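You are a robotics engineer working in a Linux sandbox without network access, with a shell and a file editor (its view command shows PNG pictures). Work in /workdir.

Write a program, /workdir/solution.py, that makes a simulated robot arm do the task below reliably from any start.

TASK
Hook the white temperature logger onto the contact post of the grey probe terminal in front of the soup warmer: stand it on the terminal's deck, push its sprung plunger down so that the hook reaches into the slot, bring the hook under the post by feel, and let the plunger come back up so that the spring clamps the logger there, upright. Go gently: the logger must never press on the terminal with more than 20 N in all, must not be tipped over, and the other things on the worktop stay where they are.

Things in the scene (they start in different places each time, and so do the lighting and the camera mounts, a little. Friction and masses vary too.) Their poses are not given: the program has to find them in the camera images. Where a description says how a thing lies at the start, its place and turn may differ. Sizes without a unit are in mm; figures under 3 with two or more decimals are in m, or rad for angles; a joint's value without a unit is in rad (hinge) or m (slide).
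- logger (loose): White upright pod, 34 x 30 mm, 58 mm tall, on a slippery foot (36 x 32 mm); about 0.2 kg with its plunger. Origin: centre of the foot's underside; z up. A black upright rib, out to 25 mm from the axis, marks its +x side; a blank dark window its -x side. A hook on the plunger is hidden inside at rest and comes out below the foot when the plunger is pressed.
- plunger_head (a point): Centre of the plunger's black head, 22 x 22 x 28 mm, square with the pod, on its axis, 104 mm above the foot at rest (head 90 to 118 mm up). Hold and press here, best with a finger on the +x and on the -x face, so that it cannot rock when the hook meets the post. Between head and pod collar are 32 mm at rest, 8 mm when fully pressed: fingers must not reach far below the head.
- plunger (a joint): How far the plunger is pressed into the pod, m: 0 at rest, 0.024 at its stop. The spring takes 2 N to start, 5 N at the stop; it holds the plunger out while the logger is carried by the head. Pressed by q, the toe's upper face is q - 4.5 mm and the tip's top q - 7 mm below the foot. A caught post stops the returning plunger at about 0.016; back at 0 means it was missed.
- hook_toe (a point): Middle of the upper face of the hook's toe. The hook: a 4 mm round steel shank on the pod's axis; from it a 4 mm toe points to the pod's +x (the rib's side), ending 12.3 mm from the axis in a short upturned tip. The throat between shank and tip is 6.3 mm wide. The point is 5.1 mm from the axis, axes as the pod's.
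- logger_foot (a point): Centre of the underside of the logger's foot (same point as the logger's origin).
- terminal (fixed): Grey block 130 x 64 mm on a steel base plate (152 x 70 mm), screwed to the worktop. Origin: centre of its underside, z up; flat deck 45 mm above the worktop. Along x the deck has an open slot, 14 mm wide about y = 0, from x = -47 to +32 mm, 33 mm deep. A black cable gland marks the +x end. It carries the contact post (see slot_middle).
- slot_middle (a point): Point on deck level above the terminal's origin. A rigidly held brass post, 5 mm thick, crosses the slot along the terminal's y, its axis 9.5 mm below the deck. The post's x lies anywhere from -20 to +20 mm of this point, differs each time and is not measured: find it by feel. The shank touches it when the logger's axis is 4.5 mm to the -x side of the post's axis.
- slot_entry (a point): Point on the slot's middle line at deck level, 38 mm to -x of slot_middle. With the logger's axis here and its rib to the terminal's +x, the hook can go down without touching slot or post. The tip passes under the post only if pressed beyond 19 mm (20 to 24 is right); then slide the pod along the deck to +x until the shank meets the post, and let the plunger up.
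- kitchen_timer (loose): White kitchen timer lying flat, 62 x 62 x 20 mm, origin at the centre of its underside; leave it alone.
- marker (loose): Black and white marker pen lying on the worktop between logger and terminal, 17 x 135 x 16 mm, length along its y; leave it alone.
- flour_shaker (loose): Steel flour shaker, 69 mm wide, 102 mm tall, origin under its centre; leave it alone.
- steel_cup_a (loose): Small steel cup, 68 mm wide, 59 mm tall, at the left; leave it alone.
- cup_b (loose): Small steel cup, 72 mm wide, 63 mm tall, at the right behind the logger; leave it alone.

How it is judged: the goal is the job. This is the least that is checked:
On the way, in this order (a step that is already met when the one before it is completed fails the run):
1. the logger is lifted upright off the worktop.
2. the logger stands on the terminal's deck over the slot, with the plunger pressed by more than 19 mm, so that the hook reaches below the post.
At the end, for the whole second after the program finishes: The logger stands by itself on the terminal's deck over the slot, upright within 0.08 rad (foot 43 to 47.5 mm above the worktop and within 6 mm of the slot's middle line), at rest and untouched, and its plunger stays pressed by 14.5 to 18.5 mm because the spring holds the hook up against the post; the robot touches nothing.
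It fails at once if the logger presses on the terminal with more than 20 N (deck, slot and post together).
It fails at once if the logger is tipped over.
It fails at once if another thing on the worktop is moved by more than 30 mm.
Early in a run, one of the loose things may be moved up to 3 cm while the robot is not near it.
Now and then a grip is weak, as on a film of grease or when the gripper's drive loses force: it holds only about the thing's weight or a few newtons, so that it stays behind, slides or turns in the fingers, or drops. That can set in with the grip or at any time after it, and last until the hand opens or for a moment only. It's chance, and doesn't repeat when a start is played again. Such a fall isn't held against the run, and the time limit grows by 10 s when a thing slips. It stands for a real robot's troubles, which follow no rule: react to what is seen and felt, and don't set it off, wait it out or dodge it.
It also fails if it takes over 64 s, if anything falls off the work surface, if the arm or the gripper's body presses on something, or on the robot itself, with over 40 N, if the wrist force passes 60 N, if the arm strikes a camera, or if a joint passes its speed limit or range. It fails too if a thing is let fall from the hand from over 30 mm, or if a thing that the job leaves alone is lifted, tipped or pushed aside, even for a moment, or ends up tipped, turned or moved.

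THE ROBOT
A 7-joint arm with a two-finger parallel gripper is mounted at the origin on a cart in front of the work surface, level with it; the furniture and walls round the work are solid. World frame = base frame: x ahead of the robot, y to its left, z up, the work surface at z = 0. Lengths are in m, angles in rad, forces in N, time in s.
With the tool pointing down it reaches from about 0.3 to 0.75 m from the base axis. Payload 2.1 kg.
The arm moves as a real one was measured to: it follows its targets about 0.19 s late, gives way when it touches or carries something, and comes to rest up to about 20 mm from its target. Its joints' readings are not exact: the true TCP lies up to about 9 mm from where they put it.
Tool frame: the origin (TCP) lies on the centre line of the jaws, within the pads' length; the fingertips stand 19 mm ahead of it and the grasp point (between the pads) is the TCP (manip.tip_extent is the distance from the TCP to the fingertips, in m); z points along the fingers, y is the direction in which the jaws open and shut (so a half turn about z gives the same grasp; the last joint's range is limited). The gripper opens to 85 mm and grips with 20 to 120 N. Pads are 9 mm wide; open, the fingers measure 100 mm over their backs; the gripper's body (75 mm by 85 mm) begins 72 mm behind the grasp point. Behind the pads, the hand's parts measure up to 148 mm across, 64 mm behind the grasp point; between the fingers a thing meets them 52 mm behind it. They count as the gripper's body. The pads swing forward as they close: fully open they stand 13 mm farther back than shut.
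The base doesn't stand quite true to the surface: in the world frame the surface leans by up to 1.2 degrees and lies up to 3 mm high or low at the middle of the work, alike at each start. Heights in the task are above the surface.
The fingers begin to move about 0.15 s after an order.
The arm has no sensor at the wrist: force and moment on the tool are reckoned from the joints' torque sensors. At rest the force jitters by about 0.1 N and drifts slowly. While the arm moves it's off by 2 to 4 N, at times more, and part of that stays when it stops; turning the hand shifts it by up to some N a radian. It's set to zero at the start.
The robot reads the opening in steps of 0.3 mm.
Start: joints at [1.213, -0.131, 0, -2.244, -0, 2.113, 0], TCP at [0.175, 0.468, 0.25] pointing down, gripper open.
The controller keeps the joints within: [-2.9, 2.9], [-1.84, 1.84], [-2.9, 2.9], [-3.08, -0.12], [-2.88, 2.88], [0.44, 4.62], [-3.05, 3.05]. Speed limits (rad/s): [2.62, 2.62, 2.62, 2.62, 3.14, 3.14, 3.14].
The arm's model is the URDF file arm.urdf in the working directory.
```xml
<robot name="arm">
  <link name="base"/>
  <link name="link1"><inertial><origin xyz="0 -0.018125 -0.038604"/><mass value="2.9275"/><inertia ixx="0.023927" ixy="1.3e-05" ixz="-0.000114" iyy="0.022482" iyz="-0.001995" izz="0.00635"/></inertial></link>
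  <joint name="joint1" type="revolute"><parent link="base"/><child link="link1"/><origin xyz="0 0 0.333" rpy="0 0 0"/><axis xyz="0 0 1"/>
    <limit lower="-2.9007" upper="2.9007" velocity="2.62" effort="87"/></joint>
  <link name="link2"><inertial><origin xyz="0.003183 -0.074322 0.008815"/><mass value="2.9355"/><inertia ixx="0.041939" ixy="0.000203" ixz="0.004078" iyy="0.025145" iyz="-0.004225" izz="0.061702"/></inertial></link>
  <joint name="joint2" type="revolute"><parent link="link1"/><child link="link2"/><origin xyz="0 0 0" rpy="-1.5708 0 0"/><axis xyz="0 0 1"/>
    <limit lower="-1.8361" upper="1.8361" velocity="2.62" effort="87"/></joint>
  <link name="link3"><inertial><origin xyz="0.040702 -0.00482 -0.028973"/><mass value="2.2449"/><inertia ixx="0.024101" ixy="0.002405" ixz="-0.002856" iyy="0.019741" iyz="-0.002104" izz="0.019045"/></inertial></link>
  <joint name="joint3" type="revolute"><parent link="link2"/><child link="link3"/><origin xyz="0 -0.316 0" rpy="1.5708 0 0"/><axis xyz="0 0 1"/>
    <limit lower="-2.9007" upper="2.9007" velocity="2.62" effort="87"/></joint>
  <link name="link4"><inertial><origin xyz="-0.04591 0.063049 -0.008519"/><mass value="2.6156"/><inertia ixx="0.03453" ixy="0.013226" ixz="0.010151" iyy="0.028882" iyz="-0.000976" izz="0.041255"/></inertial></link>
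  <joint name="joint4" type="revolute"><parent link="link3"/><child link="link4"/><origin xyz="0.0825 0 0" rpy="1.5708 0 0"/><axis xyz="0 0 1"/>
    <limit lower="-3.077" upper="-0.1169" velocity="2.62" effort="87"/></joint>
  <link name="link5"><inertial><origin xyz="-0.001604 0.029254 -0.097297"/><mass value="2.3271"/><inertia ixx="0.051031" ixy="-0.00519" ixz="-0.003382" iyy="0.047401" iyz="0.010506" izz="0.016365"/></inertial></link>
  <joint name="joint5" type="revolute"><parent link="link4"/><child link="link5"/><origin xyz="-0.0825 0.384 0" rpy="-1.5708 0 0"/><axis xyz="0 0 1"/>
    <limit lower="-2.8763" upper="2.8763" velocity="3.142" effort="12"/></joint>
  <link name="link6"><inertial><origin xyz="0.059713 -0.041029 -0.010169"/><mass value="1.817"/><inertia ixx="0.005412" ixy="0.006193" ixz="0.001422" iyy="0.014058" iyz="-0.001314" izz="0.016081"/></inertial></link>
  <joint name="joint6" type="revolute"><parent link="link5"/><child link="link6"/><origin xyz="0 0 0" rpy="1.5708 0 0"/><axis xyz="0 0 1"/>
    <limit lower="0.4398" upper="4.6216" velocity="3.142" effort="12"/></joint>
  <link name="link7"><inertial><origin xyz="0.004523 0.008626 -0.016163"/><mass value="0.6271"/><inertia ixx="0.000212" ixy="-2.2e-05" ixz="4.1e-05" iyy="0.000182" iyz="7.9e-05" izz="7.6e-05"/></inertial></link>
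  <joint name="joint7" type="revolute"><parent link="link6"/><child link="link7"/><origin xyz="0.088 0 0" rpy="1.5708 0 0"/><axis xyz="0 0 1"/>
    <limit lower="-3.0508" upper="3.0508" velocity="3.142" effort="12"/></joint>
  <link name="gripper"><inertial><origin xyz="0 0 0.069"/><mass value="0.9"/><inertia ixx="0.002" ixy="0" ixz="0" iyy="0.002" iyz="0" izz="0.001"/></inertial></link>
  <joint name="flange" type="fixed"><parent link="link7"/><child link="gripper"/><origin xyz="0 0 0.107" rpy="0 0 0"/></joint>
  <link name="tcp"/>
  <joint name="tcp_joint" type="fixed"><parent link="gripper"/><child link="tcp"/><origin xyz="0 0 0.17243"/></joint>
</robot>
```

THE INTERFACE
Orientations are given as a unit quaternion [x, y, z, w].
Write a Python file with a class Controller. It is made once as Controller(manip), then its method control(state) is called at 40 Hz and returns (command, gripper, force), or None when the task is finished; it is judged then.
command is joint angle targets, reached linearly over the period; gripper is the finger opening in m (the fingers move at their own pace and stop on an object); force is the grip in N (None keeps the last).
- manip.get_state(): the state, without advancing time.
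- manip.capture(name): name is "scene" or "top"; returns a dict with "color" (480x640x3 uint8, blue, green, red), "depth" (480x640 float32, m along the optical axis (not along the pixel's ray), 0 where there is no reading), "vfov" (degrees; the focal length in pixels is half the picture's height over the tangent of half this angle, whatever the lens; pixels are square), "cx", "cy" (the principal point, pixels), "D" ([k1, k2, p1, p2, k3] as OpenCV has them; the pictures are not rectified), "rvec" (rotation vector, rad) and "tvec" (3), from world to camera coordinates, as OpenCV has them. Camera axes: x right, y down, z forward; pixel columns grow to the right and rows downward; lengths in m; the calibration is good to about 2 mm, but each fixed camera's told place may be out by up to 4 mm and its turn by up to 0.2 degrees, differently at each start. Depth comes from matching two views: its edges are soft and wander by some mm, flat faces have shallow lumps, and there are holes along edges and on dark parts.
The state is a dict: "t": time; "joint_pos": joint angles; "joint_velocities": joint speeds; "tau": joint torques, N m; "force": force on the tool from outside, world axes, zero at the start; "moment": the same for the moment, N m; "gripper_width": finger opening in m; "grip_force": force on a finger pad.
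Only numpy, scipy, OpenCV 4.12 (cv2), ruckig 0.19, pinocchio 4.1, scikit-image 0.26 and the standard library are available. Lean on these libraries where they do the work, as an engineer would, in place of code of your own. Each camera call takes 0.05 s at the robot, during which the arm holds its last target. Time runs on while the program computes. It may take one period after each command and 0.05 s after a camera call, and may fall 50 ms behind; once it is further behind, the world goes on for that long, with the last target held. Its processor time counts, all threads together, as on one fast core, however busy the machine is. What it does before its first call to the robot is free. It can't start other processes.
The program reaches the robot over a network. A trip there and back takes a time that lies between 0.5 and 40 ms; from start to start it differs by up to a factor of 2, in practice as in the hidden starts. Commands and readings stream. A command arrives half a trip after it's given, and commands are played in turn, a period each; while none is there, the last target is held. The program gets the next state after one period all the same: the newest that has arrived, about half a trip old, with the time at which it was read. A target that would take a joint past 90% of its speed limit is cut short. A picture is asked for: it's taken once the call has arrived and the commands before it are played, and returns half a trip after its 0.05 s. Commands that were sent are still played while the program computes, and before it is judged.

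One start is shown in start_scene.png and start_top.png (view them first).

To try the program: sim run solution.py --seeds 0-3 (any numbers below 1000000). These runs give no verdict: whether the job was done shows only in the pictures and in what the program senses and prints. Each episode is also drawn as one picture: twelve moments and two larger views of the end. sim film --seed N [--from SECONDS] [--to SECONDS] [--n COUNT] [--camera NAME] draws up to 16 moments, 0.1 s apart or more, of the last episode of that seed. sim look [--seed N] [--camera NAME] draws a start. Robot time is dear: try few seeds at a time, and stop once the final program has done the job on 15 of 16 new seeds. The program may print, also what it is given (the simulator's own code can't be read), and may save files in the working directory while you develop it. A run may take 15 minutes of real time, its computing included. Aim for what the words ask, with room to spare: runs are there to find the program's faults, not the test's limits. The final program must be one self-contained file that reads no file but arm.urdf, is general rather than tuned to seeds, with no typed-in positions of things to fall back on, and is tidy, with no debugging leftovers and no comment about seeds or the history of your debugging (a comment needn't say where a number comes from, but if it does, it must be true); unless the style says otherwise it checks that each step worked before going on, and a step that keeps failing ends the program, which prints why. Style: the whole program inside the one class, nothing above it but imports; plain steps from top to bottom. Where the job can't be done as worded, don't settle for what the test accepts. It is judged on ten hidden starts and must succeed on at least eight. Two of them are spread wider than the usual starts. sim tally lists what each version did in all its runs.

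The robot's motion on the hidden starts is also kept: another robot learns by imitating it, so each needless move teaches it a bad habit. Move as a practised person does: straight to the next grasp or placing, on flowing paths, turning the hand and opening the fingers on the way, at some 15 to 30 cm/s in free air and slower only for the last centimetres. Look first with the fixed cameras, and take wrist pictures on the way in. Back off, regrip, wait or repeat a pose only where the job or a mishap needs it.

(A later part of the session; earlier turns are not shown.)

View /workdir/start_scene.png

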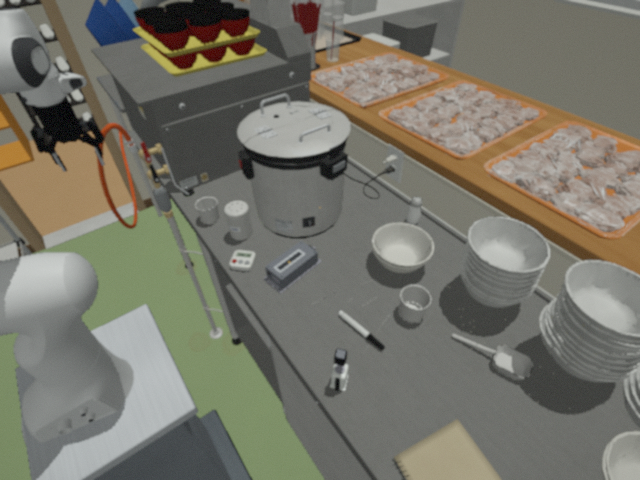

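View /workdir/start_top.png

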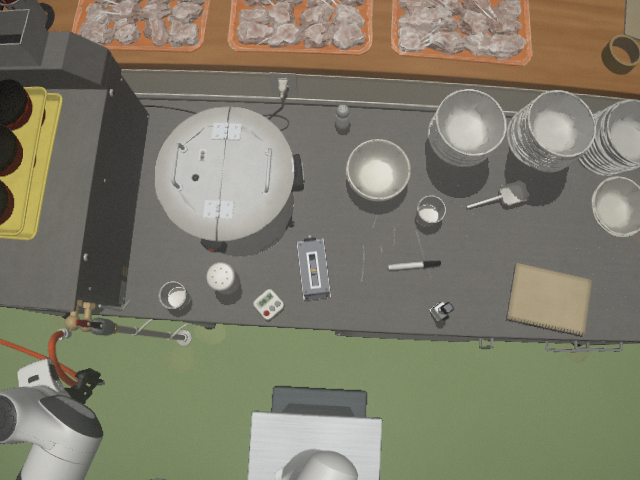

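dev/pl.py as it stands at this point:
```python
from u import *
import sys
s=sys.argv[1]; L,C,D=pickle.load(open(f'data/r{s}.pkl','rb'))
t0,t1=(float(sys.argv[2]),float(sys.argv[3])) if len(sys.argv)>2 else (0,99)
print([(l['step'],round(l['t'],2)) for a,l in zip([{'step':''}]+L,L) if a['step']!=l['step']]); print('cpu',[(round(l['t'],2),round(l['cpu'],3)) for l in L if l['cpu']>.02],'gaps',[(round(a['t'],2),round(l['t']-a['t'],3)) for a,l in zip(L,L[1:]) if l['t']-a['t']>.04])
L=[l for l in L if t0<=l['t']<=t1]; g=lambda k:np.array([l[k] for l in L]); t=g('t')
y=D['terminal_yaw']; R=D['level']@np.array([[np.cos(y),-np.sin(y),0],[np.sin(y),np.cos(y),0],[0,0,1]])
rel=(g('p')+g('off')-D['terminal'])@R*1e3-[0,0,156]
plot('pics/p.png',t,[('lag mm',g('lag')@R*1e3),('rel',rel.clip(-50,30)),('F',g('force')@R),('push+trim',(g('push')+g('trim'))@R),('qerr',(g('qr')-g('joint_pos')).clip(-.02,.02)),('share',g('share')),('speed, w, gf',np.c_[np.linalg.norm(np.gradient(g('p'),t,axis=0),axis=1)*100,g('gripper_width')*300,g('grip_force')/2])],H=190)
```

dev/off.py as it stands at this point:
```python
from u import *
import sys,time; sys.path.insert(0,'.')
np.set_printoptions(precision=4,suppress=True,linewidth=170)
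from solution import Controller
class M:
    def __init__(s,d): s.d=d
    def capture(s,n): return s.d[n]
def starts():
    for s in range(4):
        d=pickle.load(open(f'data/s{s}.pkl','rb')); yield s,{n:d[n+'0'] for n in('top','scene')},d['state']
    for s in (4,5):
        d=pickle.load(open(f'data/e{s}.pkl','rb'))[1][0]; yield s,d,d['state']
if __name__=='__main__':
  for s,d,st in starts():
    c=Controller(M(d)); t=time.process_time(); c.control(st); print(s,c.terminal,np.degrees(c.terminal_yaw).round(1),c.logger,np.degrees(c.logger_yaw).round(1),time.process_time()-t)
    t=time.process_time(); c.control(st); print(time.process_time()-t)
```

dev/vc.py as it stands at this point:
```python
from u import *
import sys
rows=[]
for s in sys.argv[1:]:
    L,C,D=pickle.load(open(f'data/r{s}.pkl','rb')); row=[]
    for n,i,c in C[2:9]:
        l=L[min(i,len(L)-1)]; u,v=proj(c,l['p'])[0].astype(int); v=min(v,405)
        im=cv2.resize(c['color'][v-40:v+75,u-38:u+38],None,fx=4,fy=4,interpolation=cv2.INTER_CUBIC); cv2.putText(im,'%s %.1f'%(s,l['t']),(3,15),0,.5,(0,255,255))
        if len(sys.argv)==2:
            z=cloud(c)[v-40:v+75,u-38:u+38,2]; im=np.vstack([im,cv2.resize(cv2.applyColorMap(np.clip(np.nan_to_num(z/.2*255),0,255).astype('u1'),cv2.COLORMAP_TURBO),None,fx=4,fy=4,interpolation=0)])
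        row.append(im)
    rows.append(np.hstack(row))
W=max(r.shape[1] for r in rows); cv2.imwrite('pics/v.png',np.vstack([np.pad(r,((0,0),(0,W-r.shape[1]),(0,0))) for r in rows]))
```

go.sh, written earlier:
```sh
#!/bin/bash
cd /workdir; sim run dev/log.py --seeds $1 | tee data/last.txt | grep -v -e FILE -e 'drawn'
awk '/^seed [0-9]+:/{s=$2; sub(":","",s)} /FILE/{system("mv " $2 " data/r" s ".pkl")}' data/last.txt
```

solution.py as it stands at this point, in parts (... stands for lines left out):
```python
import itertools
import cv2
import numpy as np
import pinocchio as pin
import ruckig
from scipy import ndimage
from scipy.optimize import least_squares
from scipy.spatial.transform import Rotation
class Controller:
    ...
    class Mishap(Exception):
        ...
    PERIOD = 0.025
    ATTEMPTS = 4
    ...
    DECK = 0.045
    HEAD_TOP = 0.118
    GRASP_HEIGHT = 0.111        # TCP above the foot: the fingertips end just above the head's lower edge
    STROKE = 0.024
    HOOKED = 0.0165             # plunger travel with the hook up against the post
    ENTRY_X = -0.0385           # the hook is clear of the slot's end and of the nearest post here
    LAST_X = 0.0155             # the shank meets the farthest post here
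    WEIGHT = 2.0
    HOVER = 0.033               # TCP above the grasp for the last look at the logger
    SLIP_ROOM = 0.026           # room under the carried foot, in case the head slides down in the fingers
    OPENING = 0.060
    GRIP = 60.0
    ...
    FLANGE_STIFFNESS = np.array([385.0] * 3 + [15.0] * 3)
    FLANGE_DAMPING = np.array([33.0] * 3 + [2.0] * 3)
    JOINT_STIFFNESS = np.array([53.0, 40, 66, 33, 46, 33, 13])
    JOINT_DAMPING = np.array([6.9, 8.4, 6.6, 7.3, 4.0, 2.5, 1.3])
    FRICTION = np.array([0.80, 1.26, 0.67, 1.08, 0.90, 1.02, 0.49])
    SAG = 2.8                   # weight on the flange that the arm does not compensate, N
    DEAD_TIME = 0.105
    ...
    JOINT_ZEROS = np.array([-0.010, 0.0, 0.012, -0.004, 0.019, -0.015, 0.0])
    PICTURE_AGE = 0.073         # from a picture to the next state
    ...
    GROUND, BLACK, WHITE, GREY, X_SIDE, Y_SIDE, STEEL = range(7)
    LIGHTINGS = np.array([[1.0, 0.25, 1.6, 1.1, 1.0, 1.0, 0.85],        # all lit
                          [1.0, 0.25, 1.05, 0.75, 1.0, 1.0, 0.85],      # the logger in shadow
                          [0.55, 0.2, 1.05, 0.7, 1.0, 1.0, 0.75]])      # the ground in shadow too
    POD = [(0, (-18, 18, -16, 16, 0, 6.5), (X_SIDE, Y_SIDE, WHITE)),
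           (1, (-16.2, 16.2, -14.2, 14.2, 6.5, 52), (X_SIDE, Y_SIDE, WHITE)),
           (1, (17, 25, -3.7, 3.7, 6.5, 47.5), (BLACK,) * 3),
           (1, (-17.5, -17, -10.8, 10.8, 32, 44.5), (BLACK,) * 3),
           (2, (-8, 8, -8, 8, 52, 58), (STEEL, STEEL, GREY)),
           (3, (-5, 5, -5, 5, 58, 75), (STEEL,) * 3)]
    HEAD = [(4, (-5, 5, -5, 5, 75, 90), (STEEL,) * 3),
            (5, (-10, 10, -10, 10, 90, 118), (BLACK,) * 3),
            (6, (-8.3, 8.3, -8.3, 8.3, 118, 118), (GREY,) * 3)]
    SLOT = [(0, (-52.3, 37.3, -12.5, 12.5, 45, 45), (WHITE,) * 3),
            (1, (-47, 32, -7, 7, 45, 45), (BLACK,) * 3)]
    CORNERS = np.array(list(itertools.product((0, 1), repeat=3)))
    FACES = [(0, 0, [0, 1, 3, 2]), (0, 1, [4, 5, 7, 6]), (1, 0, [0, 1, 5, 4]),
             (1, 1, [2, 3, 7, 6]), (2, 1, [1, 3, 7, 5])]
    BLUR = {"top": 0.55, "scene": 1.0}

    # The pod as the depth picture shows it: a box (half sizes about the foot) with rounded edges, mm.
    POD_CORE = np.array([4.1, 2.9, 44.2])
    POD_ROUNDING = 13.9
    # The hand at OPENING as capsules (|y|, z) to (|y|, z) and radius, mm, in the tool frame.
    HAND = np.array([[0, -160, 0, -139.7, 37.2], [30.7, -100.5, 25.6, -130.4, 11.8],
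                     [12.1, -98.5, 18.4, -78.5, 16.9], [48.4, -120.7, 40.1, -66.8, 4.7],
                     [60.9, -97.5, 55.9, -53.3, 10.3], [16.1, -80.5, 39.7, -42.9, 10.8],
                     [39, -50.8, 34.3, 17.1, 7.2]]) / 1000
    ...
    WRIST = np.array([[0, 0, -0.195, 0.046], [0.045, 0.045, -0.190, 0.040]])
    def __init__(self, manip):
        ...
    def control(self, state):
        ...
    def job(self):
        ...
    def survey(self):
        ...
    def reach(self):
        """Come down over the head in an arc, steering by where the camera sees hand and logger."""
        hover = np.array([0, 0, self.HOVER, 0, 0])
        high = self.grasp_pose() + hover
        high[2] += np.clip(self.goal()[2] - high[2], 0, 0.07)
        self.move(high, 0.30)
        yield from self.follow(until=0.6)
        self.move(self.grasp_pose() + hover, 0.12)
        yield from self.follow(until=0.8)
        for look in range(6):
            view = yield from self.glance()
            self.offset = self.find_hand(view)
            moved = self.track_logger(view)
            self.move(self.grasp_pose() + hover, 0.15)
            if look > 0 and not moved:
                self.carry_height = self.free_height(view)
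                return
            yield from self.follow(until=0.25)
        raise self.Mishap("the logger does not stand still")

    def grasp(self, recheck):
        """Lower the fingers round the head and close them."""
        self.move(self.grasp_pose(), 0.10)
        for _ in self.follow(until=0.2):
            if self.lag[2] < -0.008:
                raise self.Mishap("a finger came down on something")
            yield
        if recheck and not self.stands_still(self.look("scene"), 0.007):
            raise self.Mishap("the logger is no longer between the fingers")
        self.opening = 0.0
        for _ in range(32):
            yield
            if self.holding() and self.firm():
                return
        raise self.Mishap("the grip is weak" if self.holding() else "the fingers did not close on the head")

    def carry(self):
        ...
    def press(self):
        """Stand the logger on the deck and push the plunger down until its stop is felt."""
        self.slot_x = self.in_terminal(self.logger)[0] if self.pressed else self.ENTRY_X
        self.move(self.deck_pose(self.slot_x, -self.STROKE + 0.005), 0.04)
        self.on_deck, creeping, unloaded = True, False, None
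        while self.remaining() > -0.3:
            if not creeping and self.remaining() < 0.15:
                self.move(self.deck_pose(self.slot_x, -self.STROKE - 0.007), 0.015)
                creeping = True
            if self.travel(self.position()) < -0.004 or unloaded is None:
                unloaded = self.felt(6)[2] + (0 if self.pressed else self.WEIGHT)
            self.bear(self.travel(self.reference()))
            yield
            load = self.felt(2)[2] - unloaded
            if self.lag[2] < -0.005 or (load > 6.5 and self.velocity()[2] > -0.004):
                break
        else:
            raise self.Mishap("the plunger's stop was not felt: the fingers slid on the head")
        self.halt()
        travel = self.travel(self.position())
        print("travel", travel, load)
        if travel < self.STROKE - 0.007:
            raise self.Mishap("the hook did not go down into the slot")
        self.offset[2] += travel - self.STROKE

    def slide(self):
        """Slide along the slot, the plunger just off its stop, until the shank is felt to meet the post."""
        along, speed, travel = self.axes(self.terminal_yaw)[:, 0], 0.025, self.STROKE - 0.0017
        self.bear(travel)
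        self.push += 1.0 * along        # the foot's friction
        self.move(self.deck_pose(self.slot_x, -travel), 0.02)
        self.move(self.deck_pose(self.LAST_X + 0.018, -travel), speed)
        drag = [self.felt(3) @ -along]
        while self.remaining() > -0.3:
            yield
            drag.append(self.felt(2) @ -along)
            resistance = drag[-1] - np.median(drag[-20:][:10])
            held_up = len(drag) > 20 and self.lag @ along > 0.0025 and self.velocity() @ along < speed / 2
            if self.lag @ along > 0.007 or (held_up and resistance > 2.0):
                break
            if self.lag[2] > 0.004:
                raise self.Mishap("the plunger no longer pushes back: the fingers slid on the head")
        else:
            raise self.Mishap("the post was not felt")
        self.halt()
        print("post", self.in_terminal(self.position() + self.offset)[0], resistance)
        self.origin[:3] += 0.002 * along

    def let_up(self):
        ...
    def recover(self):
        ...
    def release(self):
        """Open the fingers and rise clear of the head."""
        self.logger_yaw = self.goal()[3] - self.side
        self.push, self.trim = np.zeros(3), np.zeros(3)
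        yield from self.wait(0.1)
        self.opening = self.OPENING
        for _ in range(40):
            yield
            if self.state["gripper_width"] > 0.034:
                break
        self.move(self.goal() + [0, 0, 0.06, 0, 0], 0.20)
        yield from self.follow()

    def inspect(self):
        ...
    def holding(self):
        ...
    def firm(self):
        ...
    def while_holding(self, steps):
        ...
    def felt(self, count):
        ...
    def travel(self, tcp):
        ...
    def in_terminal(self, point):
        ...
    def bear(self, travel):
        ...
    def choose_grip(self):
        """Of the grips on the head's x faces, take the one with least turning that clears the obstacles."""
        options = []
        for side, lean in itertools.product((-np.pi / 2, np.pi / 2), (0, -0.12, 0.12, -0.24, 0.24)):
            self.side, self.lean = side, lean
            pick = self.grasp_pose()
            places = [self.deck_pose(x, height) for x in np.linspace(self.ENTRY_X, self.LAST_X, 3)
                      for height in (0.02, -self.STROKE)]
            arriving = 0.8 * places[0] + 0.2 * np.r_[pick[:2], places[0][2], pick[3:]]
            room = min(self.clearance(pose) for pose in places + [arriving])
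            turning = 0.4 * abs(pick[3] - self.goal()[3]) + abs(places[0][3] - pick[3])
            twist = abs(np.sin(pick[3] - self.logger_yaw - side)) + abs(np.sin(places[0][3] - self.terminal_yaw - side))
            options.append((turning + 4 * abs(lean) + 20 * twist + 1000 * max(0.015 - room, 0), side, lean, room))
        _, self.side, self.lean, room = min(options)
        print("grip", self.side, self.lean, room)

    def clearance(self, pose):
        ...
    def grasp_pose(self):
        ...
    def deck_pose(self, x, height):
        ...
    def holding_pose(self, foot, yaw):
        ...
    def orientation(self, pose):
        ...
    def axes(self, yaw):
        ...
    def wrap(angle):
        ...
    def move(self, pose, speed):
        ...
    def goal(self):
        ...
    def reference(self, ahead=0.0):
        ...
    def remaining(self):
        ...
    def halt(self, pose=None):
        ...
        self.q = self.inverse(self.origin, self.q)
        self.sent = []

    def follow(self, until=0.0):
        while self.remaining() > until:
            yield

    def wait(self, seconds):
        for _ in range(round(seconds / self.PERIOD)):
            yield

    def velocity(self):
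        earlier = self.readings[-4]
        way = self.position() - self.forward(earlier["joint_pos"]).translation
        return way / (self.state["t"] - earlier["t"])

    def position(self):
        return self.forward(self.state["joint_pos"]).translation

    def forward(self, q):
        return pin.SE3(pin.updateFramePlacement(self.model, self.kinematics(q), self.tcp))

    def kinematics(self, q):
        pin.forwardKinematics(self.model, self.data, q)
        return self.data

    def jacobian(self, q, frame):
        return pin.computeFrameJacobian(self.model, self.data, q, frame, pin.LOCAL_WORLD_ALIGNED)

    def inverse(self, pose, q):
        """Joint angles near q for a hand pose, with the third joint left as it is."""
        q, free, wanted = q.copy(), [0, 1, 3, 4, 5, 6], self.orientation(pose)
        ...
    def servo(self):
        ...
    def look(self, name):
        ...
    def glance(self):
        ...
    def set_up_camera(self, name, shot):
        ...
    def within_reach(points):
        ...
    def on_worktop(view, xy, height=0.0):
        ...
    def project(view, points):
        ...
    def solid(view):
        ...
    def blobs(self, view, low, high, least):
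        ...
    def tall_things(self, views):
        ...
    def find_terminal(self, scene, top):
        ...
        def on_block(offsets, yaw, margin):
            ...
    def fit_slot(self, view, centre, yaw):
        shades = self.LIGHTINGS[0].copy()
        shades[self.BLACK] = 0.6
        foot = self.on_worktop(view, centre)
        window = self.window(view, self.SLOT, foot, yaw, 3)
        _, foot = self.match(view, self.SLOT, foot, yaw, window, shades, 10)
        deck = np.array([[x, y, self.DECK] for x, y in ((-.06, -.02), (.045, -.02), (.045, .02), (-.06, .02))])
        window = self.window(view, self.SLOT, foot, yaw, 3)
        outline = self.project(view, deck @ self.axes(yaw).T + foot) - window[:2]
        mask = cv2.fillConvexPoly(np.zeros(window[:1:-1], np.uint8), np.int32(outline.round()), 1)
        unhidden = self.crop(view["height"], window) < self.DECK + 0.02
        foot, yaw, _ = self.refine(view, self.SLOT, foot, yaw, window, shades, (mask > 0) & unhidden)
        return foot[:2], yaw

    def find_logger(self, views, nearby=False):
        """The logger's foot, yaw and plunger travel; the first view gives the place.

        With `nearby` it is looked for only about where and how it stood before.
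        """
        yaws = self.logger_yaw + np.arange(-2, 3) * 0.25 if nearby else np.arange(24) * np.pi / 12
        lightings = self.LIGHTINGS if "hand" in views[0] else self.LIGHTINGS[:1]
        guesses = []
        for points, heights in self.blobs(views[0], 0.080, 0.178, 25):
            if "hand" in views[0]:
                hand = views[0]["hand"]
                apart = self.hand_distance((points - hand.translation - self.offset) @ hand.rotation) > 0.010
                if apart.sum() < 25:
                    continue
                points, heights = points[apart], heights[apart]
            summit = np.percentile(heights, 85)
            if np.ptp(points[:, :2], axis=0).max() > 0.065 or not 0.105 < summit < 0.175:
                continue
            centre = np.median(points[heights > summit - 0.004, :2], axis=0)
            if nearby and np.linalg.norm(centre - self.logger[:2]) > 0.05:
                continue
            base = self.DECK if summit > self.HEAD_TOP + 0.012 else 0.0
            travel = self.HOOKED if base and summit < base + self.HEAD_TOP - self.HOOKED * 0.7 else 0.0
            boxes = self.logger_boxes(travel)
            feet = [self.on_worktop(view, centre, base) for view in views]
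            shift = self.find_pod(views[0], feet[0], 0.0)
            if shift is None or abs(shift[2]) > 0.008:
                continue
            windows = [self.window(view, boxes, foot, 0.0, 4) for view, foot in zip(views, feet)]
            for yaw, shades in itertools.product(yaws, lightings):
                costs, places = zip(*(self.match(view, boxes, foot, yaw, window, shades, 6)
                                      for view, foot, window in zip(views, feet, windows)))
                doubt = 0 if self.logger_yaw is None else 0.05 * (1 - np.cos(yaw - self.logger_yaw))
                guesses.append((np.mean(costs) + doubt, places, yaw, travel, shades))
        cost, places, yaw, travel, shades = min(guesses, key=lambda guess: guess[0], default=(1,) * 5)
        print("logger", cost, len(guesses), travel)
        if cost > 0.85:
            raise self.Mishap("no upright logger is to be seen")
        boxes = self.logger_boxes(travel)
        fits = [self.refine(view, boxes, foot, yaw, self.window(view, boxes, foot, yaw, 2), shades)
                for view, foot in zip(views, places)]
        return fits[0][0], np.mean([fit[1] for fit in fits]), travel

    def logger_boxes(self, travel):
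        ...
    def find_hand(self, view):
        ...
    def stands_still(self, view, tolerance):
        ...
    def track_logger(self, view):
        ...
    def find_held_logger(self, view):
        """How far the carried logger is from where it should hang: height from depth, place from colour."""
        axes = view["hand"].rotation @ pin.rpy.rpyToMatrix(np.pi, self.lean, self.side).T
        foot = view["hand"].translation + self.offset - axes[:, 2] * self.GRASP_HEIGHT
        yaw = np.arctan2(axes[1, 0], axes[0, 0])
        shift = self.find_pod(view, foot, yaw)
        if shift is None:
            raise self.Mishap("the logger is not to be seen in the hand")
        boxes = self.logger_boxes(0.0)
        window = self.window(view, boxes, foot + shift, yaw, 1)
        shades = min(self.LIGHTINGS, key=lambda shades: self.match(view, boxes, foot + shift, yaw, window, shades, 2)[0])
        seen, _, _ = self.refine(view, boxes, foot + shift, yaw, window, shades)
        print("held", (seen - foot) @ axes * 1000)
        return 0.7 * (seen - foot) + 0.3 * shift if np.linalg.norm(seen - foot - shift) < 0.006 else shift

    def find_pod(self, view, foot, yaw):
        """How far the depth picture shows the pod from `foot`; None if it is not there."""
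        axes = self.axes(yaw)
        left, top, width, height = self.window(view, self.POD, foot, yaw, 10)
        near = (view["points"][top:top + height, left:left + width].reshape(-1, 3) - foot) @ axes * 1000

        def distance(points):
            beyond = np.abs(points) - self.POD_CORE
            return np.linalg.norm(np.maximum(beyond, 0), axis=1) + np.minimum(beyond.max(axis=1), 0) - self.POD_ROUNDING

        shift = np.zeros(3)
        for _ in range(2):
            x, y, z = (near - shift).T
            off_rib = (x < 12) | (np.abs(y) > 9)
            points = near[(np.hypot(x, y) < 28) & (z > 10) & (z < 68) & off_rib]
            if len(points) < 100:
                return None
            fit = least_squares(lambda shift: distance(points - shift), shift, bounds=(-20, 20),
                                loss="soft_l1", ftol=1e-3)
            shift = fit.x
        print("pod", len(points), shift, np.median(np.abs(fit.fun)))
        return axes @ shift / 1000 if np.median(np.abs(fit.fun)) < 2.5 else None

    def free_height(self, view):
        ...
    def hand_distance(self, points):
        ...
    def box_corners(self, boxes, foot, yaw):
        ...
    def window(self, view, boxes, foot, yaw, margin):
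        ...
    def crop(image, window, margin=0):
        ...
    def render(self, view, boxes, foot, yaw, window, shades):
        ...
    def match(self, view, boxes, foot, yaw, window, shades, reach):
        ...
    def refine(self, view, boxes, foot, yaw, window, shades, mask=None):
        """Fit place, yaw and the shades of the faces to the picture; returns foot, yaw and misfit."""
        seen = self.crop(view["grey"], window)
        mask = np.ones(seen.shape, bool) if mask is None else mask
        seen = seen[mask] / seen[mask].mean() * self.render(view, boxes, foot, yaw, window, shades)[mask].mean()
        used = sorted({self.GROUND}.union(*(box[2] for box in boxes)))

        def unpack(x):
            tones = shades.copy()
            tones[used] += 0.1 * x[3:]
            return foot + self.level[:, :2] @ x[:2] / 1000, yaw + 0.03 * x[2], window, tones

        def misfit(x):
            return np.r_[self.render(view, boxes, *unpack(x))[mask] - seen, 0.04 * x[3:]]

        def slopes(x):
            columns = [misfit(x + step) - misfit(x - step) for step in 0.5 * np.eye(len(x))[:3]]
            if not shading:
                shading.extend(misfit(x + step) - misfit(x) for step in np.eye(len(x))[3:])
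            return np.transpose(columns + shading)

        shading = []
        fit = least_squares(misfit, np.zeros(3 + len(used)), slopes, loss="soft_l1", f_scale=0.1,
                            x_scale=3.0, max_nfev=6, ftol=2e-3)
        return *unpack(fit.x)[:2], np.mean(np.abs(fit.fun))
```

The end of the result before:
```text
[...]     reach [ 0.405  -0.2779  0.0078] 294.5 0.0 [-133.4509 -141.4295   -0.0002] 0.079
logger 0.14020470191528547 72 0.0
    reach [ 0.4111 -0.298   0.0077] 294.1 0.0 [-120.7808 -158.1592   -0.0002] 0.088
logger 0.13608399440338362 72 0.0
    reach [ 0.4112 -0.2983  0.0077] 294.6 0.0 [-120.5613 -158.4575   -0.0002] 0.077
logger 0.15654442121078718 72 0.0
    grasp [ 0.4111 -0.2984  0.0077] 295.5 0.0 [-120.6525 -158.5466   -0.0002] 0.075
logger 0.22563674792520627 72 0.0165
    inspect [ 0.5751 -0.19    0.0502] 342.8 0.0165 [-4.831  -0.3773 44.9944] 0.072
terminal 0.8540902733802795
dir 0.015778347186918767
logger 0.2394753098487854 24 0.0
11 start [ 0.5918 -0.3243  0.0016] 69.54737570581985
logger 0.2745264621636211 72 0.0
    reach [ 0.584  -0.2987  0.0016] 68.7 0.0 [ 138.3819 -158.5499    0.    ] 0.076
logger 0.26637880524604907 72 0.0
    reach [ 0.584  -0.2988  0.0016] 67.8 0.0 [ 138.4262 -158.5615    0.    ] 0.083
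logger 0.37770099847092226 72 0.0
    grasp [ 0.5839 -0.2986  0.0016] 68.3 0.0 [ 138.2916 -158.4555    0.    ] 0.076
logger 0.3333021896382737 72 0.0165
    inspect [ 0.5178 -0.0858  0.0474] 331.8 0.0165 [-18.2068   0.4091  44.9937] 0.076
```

```bash
cd /workdir; sed -i 's/else 0.05 \* (1 - np.cos/else 0.12 * (1 - np.cos/' solution.py; dev/go.sh 12-15 | grep -v -e logger\ 0 -e dir -e terminal -e printed; python3 dev/pl.py 13
```

View /workdir/pics/p.png

```text
seed 12: ran (14.77 s, 0.27 s of it while the program computed)
  peaks (forces smoothed over 0.04 s; joint_speed as a share of its limit): {'wrist_N': 9.81, 'joint_speed': 0.52}
    pod 277 [1.72 5.45 1.  ] 1.3723656539821825
    grip -1.5707963267948966 0 1.0
    hand 413 [ 0.03 -1.15  2.42] 1.5666073079953629
    pod 261 [-1.95 15.78  0.5 ] 0.9719244553559587
    pod 325 [1.82 4.23 0.33] 1.1244481960016923
    hand 387 [ 1.18 -2.54  1.77] 1.494744840483942
    pod 231 [ 1.81 -0.57  0.88] 1.017881422072703
    pod 236 [ 1.15 -1.14  0.76] 1.3364974948527681
    pod 340 [-0.59  1.69 -0.04] 1.0018688723649323
    held [-0.09  1.99 -0.04]
    travel 0.02454863513212746 11.925944953960267
    post -0.008704916830984243 2.0483984709567657
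    held at 0.015536255946305533
    pod 333 [3.17 7.89 1.97] 1.7961248270392787
    SEEN [-10.1  -1.6  45. ] yaw -0.6 0.0165
    The logger is hooked onto the post.
seed 13: ran (13.14 s, 0.23 s of it while the program computed)
  peaks (forces smoothed over 0.04 s; joint_speed as a share of its limit): {'wrist_N': 10.12, 'joint_speed': 0.43}
    pod 295 [ 0.37  3.27 -0.57] 1.4526970197899214
    grip 1.5707963267948966 0 1.0
    hand 280 [-1.39  1.77  4.06] 1.2912690215990623
    pod 326 [ 2.99  2.54 -0.44] 1.511014770338436
    hand 267 [-1.48  0.49  3.24] 1.2482040036032038
    pod 350 [ 0.23 -0.24 -0.96] 1.009030654522455
    pod 273 [-0.24 -0.65 -0.33] 1.086283031021857
    pod 311 [0.12 0.22 1.5 ] 1.0416271201959066
    held [ 0.91 -0.83  1.5 ]
    travel 0.023059264848632854 9.748215047663788
    post -0.02057079461217517 2.36533052079106
    held at 0.015562635187522933
    pod 308 [ 6.3   5.65 -0.23] 1.2201322559607979
    SEEN [-20.9  -0.2  45. ] yaw -3.2 0.0165
    The logger is hooked onto the post.
seed 14: ran (14.13 s, 0.28 s of it while the program computed)
  peaks (forces smoothed over 0.04 s; joint_speed as a share of its limit): {'wrist_N': 8.85, 'joint_speed': 0.34}
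    pod 350 [ 6.53 -0.01 -0.41] 1.3477529774080308
    grip 1.5707963267948966 -0.12 0.0333077686671493
    hand 535 [-2.59  3.26  3.47] 1.3042062037373225
    pod 378 [7.21 3.31 0.09] 1.8492460774369315
    hand 470 [-1.59  1.31  1.88] 1.2578635797845863
    pod 309 [-0.85  2.75  0.42] 1.2871263671593933
    pod 330 [-0.01  2.58  0.54] 1.2233938731536504
    pod 269 [1.75 2.91 3.04] 1.236692871546504
    held [1.91 2.5  3.04]
    travel 0.023563563175956703 8.386992359912249
    post -0.015762363172941662 2.1184754385907114
    held at 0.015482016745930804
    pod 299 [5.07 3.98 2.11] 1.6792448947676633
    SEEN [-17.6  -3.4  45. ] yaw -0.0 0.0165
    The logger is hooked onto the post.
seed 15: ran (15.19 s, 0.28 s of it while the program computed)
  peaks (forces smoothed over 0.04 s; joint_speed as a share of its limit): {'wrist_N': 8.66, 'joint_speed': 0.35}
    pod 386 [2.36 0.3  1.68] 1.3398406215270802
    grip 1.5707963267948966 0 0.028876458156039432
    hand 532 [ 0.59 -0.34  0.45] 1.2012423973373374
    pod 285 [0.74 1.07 1.39] 1.2511451659545187
    hand 442 [ 0.99 -0.65 -0.17] 1.2596516848989132
    pod 231 [-5.72 -7.7  20.  ] 4.341788715815154
    pod 382 [ 4.31  0.27 -0.76] 1.4778368938909408
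    hand 411 [ 0.8 -1.1 -0.5] 1.2004975913591196
    pod 290 [-0.12 -0.44 -0.65] 1.0823621693879355
    pod 289 [ 0.21  0.65 -0.38] 1.11082603465921
    pod 279 [ 0.32 -1.34  1.7 ] 1.2536006788459773
    held [ 3.4  -4.81  1.72]
    travel 0.023742055615608104 8.00037923378267
    post 0.000518987136632678 2.2585558008003885
    held at 0.01533481791532601
    pod 125 [ -3.11 -14.54  20.  ] 3.0846434685979336
    pod 259 [ 2.28  6.84 -0.63] 1.4305690080269162
    SEEN [-2.9  3.2 45. ] yaw 7.0 0.0165
    The logger is hooked onto the post.
4 run
[('reach', 0.0), ('grasp', 4.1), ('carry', 5.19), ('press', 7.38), ('slide', 8.6), ('let_up', 9.62), ('release', 10.38), ('inspect', 11.68)]
cpu [(0.0, 0.292), (3.48, 0.048), (7.0, 0.028)] gaps [(0.0, 0.292), (3.39, 0.092), (4.01, 0.092), (4.67, 0.092), (6.92, 0.083)]
```

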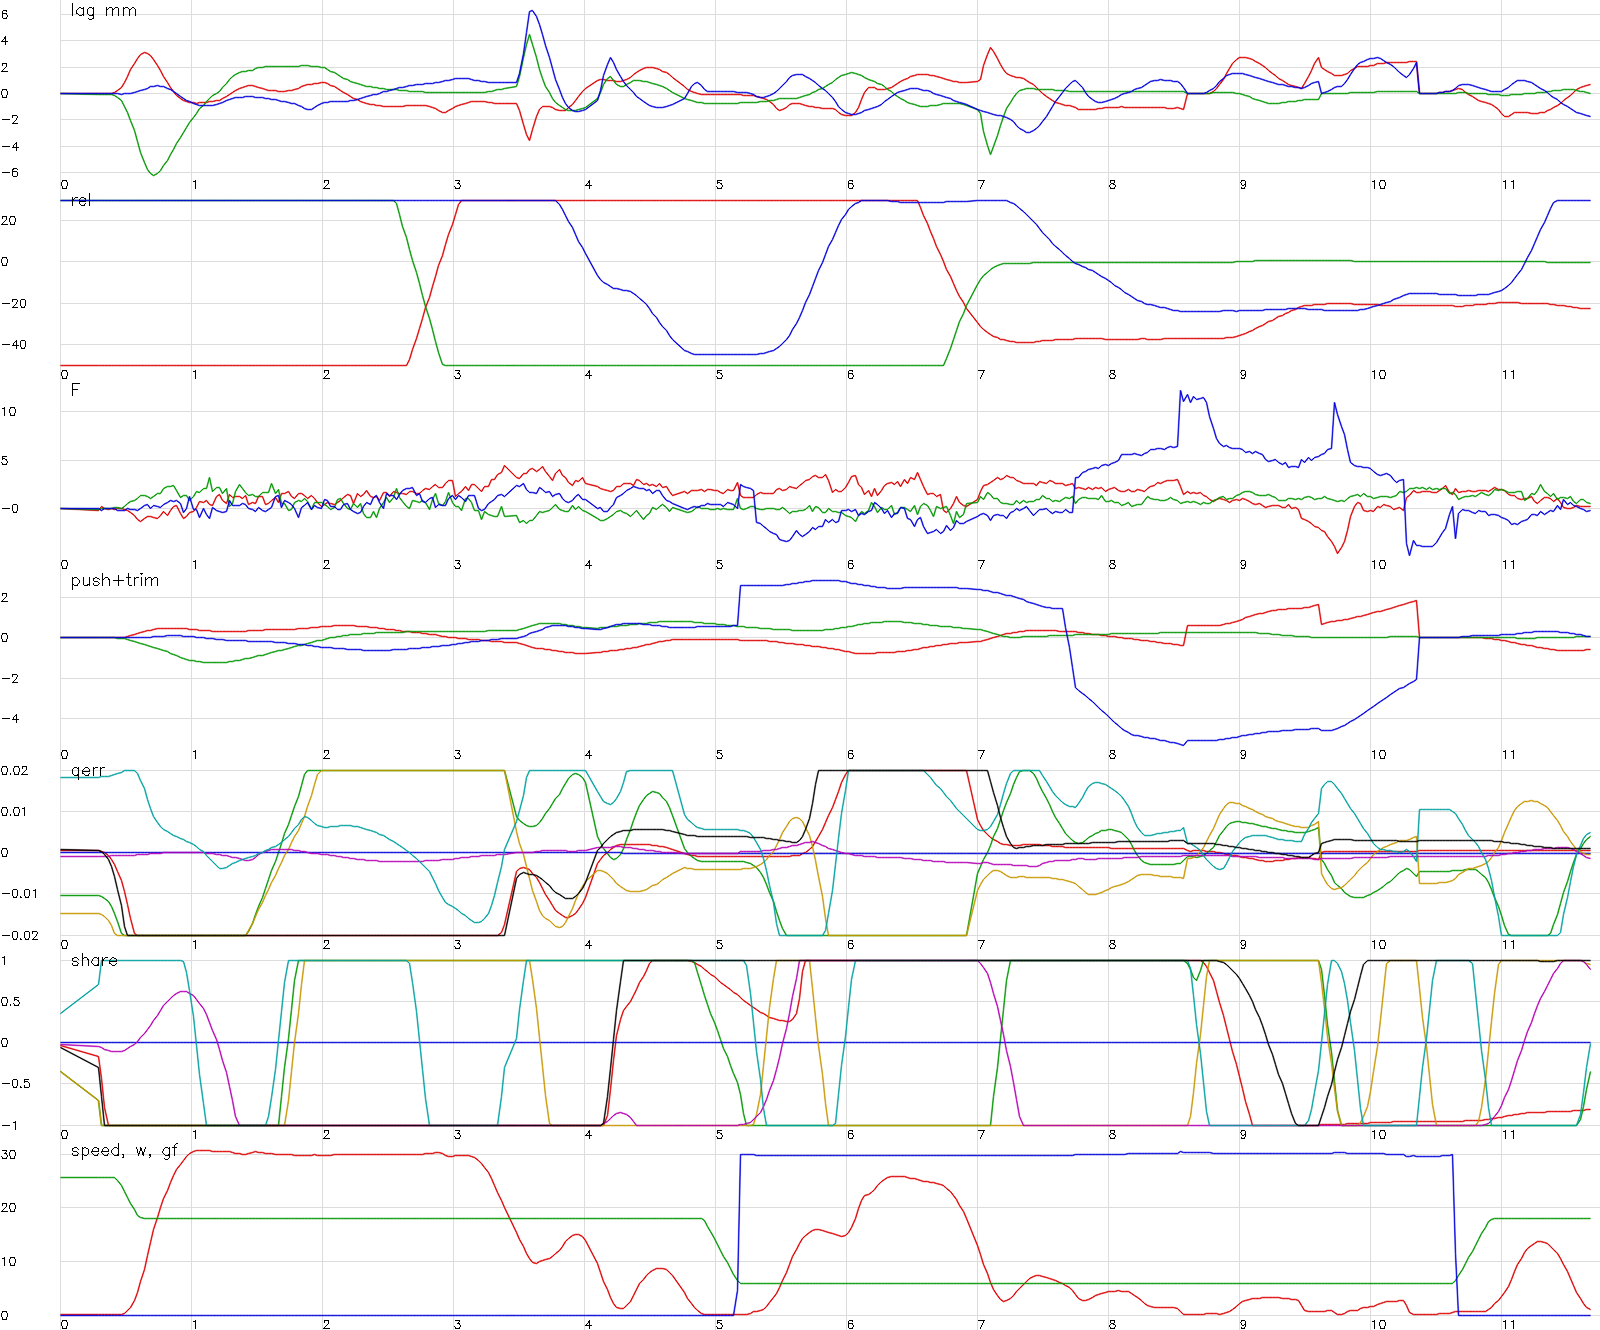

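```bash
cd /workdir; cat > dev/t8.py <<'E'
from off import *
import io,contextlib, pinocchio as pin
rows=[]
for s in sys.argv[1:]:
 L,C,D=pickle.load(open(f'data/r{s}.pkl','rb'))
 m=M({n:c for n,i,c in C[:2]}); c=Controller(m)
 with contextlib.redirect_stdout(io.StringIO()):
  c.control(L[0]); A=c.axes(c.terminal_yaw)
  n,i,k=[x for x in C if x[1]<len(L) and L[x[1]]['step']=='carry'][-1]; m.d[n]=k; v=c.look(n)
  p=L[i]['p']*.88+.12*L[i+1]['p']; T=c.forward(L[i]['joint_pos']); ax=T.rotation@pin.rpy.rpyToMatrix(np.pi,D.get('lean',0),D['side']).T; yaw=np.arctan2(ax[1,0],ax[0,0])
  prior=p+L[i]['off']-c.level[:,2]*.111; used=p+L[i+1]['off']-c.level[:,2]*.111
  fy=((D['logger']-D['terminal'])@A)[1]; truth=used+A[:,1]*fy; truth[2]+=L[-1]['off'][2]-L[i+1]['off'][2]-.0007
  sh=c.find_pod(v,prior,yaw); B=c.logger_boxes(0); r=[prior,prior+sh]
  for f0,BB in((prior+sh,B),(prior+sh*[1,1,0],B),(prior+sh*[1,1,0],c.POD)):
    w=c.window(v,BB,f0,yaw,1); S=min(c.LIGHTINGS,key=lambda S:c.match(v,BB,f0,yaw,w,S,2)[0]); r.append(c.refine(v,BB,f0,yaw,w,S)[0])
 e=(np.array(r)-truth)@A*1e3; rows.append(e); print(s,'final y %.1f'%(fy*1e3),'y err',e[:,1].round(1),'x',e[:,0].round(1),'z',e[:2,2].round(1))
rows=np.array(rows); print(rows.mean(0).T,rows.std(0).T)
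E
python3 dev/t8.py 2 3 4 5 6 7 8 9 10 11 12 13 14 15; python3 dev/vc.py 14 15
```

View /workdir/pics/v.png

```text
2 final y 0.6 y err [-1.9  1.1 -1.4  1.3  1.5] x [ 6.7 -1.9  0.3  0.7  0.1] z [-1.3  1.4]
3 final y -2.1 y err [1.4 3.5 3.3 4.5 4. ] x [ 3.5 -1.2  0.   1.  -0.1] z [-0.3  1.1]
4 final y -0.0 y err [3.1 0.6 0.3 0.6 1.1] x [ 4.9  0.3  0.1 -0.  -0.3] z [0.3 0.6]
5 final y -3.4 y err [2.6 5.3 2.9 4.2 3.7] x [ 3.6 -1.   0.6  1.1  0.4] z [-0.5  0.7]
6 final y 1.0 y err [-8.   0.  -1.4  0.5  0.2] x [ 6.9 -1.3  0.4  1.2  0.6] z [-0.4  2.2]
7 final y 1.2 y err [-7.5 -0.  -2.  -0.   0.2] x [ 8.2 -0.8 -0.3  0.8 -0.1] z [0.3 2.9]
8 final y 0.8 y err [2.7 0.9 0.7 1.4 0.2] x [ 5.   0.7 -0.1  0.7  0.6] z [0.7 2.1]
9 final y -0.4 y err [-4.6  0.5 -0.  -0.1  0. ] x [ 4.8 -0.4  5.6  5.8  3.1] z [-0.2  0.8]
10 final y -0.4 y err [0.7 2.2 1.5 2.  1.8] x [ 2.4 -0.3  1.1  1.3  1. ] z [-0.2  0.4]
11 final y 0.4 y err [ 4.3 -0.3 -0.8 -0.2 -0.4] x [ 2.7 -1.9  0.2  0.3 -0.2] z [0.7 1.2]
12 final y -1.6 y err [-0.3  1.1  1.4  1.5  1. ] x [ 0.5 -1.  -0.5 -0.5 -0.9] z [0.2 0.2]
13 final y -0.2 y err [0.7 1.2 0.4 1.4 1. ] x [-0.7 -0.9 -0.   0.5  0.1] z [0.1 1.7]
14 final y -3.4 y err [0.8 3.9 3.9 5.9 5.8] x [-2.  -0.4 -0.2 -0.2  0.3] z [-1.9  1.1]
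15 final y 3.2 y err [ 0.8  0.7 -3.2 -1.5 -2.2] x [-2.  -2.8 -0.1  0.5 -0. ] z [-0.7  0.9]
[[ 3.1861 -0.9283  0.4913  0.9328  0.3227]
 [-0.3642  1.4768  0.3982  1.5233  1.2849]
 [-0.2231  1.2301  1.2301 -0.2794 -0.2794]] [[3.1353 0.8731 1.4768 1.4529 0.8851]
 [3.6746 1.5946 1.9968 1.966  1.9671]
 [0.6991 0.7331 0.7331 0.6826 0.6826]]
```

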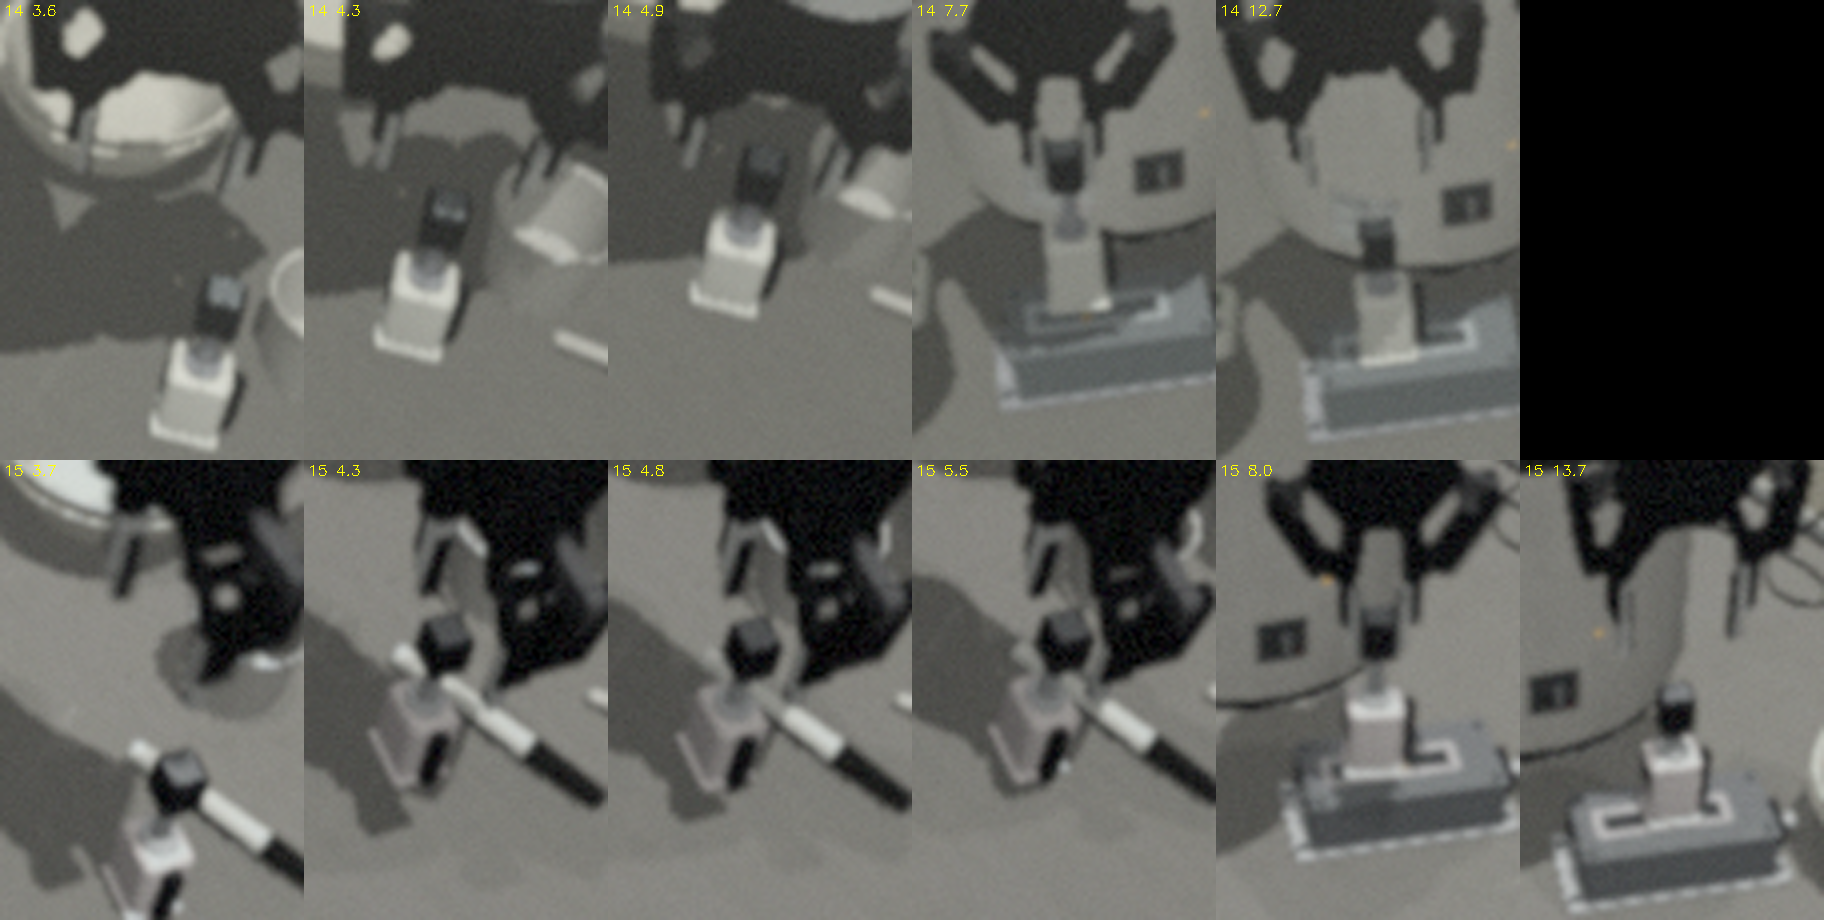

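```bash
cd /workdir; python3 - <<'E'
import re
s=open('solution.py').read()
def rep(a,b):
    global s
    assert s.count(a)==1,(s.count(a),a); s=s.replace(a,b)
def between(a,b,new):
    global s
    i=s.index(a); j=s.index(b,i); s=s[:i]+new+s[j:]
between("        boxes = self.logger_boxes(0.0)","    def find_pod(",'''        # A small shift is largely the depth picture's own error; a large one is a slip.
        return shift * np.interp(np.abs(shift), [0.004, 0.009], [0.4, 1.0])

''')
rep("where it should hang: height from depth, place from colour.","where it should hang.")
rep("[4.1, 2.9, 44.2]","[4.1, 2.9, 44.8]")
s=re.sub(r'''\n +print\(["'](travel|post|held at|grip|logger|hand|pod|terminal|dir)["'],.*''','',s)
rep("        yield from self.wait(0.1)\n","")
between("    def wait(self","    def velocity","")
rep("[:, 0], 0.025, self.STROKE - 0.0017","[:, 0], 0.021, self.STROKE - 0.0023")
rep("-self.STROKE - 0.007), 0.015)","-self.STROKE - 0.007), 0.012)")
rep("for _ in self.follow(until=0.2):","for _ in self.follow(until=0.3):")
rep("yield from self.follow(until=0.25)","yield from self.follow(until=0.28)")
rep("> 0.034:","> 0.030:")
rep("turning + 4 * abs(lean) + 20 * twist + 1000 * max(0.015 - room, 0), side, lean, room))","turning + 4 * abs(lean) + 20 * twist + 1000 * max(0.015 - room, 0), side, lean))")
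rep("_, self.side, self.lean, room = min","_, self.side, self.lean = min")
rep("return *unpack(fit.x)[:2], np.mean(np.abs(fit.fun))","return unpack(fit.x)[:2]")
rep("returns foot, yaw and misfit","returns foot and yaw")
rep("foot, yaw, _ = self.refine(view, self.SLOT","foot, yaw = self.refine(view, self.SLOT")
between("    def forward(","    def jacobian",'''    def forward(self, q):
        pin.forwardKinematics(self.model, self.data, q)
        return pin.SE3(pin.updateFramePlacement(self.model, self.data, self.tcp))

''')
open('solution.py','w').write(s)
E
cat >> dev/log.py <<'E'
    def halt(s,pose=None):
        print('  halt',s.steps.gi_yieldfrom.__name__ if s.steps.gi_yieldfrom else '',round(s.state['t'],1),(s.in_terminal(s.position()+s.offset)*1e3-[0,0,156]).round(1),'lag',s.lag*1e3); super().halt(pose)
    def find_held_logger(s,v):
        r=super().find_held_logger(v); print('  held',r@s.axes(s.terminal_yaw)*1e3,'side',round(s.side,1),'lean',s.lean); return r
Base=Controller
if os.path.exists('dev/inject.txt'):
  class Controller(Base):
    def __init__(s,m):
        super().__init__(m)
        for k,line in enumerate(open('dev/inject.txt')):
            try: os.mkdir('data/inj%d'%k)
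            except FileExistsError: continue
            s.inj=eval(line); print('INJECT',s.inj); break
        s.t0=None; s.over=False
    def control(s,st):
        r=super().control(st)
        if r is None: return r
        step,delay,dur,w=s.inj
        if s.t0 is None and s.log[-1]['step']==step: s.t0=st['t']+delay
        if s.t0 is not None and st['t']>=s.t0 and not s.over:
            if st['t']>s.t0+dur or r[1]>.03: s.over=True
            else: return r[0],w,r[2]
        return r
E
cat > dev/inject.txt <<'E'
('carry',0,99,.0225)
('press',0.3,99,.0222)
('slide',0.5,99,.0222)
('carry',1.1,99,.023)
E
rm -rf data/inj*; dev/go.sh 16-19; python3 dev/vc.py 16 17 18 19
```

```text
seed 16: ran (20.68 s, 0.35 s of it while the program computed)
  peaks (forces smoothed over 0.04 s; joint_speed as a share of its limit): {'wrist_N': 8.91, 'joint_speed': 0.36}
  printed:
    INJECT ('slide', 0.5, 99, 0.0222)
      held [ 0.26 -0.61 -0.08] side 1.6 lean 0
      halt  9.0 [-38.3  -0.2 -25. ] lag [-0.16  0.28 -0.04]
    9.9 s: the plunger no longer pushes back: the fingers slid on the head
      halt  9.9 [-24.4  -0.  -26.5] lag [ 1.64 -0.27  4.22]
      halt  10.3 [-24.9  -0.6 -29.3] lag [0.22 0.49 6.12]
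    SEEN [-25.1   1.   45. ] yaw 2.5 0.0
    11.6 s: the logger is not safely hooked
      held [-0.18  0.14  0.69] side 1.6 lean 0
      halt  15.1 [-38.1   0.1 -24.6] lag [-0.4  -0.04 -0.12]
      halt  17.3 [  1.4  -0.  -22.3] lag [ 2.83 -0.41  0.55]
      halt  18.0 [  1.   -0.1 -15.4] lag [ 2.22 -0.2   2.2 ]
    SEEN [ 0.2 -0.9 45. ] yaw -1.2 0.0165
    The logger is hooked onto the post.
seed 17: ran (22.42 s, 0.4 s of it while the program computed)
  peaks (forces smoothed over 0.04 s; joint_speed as a share of its limit): {'wrist_N': 8.35, 'joint_speed': 0.35}
  printed:
    INJECT ('press', 0.3, 99, 0.0222)
      held [-0.34  0.22  0.52] side -1.6 lean 0
    10.0 s: the plunger's stop was not felt: the fingers slid on the head
      halt  10.0 [-38.5   0.3 -35.2] lag [ 0.1  -0.26  4.19]
      halt  12.3 [-37.5  -0.4   2.2] lag [-1.68  0.29 -1.83]
    SEEN [-37.8  -1.5  45. ] yaw 0.7 0.0
    13.5 s: the logger is not safely hooked
      held [-1.08  0.89  0.24] side -1.6 lean 0
      halt  17.2 [-39.4   0.7 -24.5] lag [ 1.06 -0.36  0.4 ]
      halt  19.1 [ -7.4   0.  -22.5] lag [3.03 1.02 0.66]
      halt  19.8 [ -7.5   0.2 -15.4] lag [1.97 0.52 2.14]
    SEEN [-8.2 -0.5 45. ] yaw 1.5 0.0165
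    The logger is hooked onto the post.
seed 18: ran (20.29 s, 0.38 s of it while the program computed)
  peaks (forces smoothed over 0.04 s; joint_speed as a share of its limit): {'wrist_N': 8.23, 'joint_speed': 0.47}
  printed:
    INJECT ('carry', 0, 99, 0.0225)
    6.5 s: the grip went weak
      halt  6.9 [ 153.1 -340.6  -45.3] lag [ 0.58 -0.72  0.33]
    SEEN [ 154.6 -340.9    0. ] yaw -128.4 0.0
    8.1 s: the logger is not safely hooked
      held [-0.1   0.21  0.31] side 1.6 lean -0.24
      halt  13.9 [-38.8  -0.6 -25. ] lag [0.5  0.45 0.02]
      halt  16.9 [ 15.8   0.2 -22.5] lag [ 4.73 -2.24  0.7 ]
      halt  17.6 [ 15.   -0.5 -15.4] lag [ 2.75 -0.56  2.46]
    SEEN [15.8  3.7 45. ] yaw -2.4 0.0165
    The logger is hooked onto the post.
seed 19: ran (11.64 s, 0.21 s of it while the program computed)
  peaks (forces smoothed over 0.04 s; joint_speed as a share of its limit): {'wrist_N': 3.15, 'joint_speed': 0.35}
  printed:
    INJECT ('carry', 1.1, 99, 0.023)
    7.6 s: the logger is not to be seen in the hand
      halt  7.9 [-38.8  -0.7  29.6] lag [ 0.4  -0.63 -1.39]
    Stopped: no upright logger is to be seen
4 run
```

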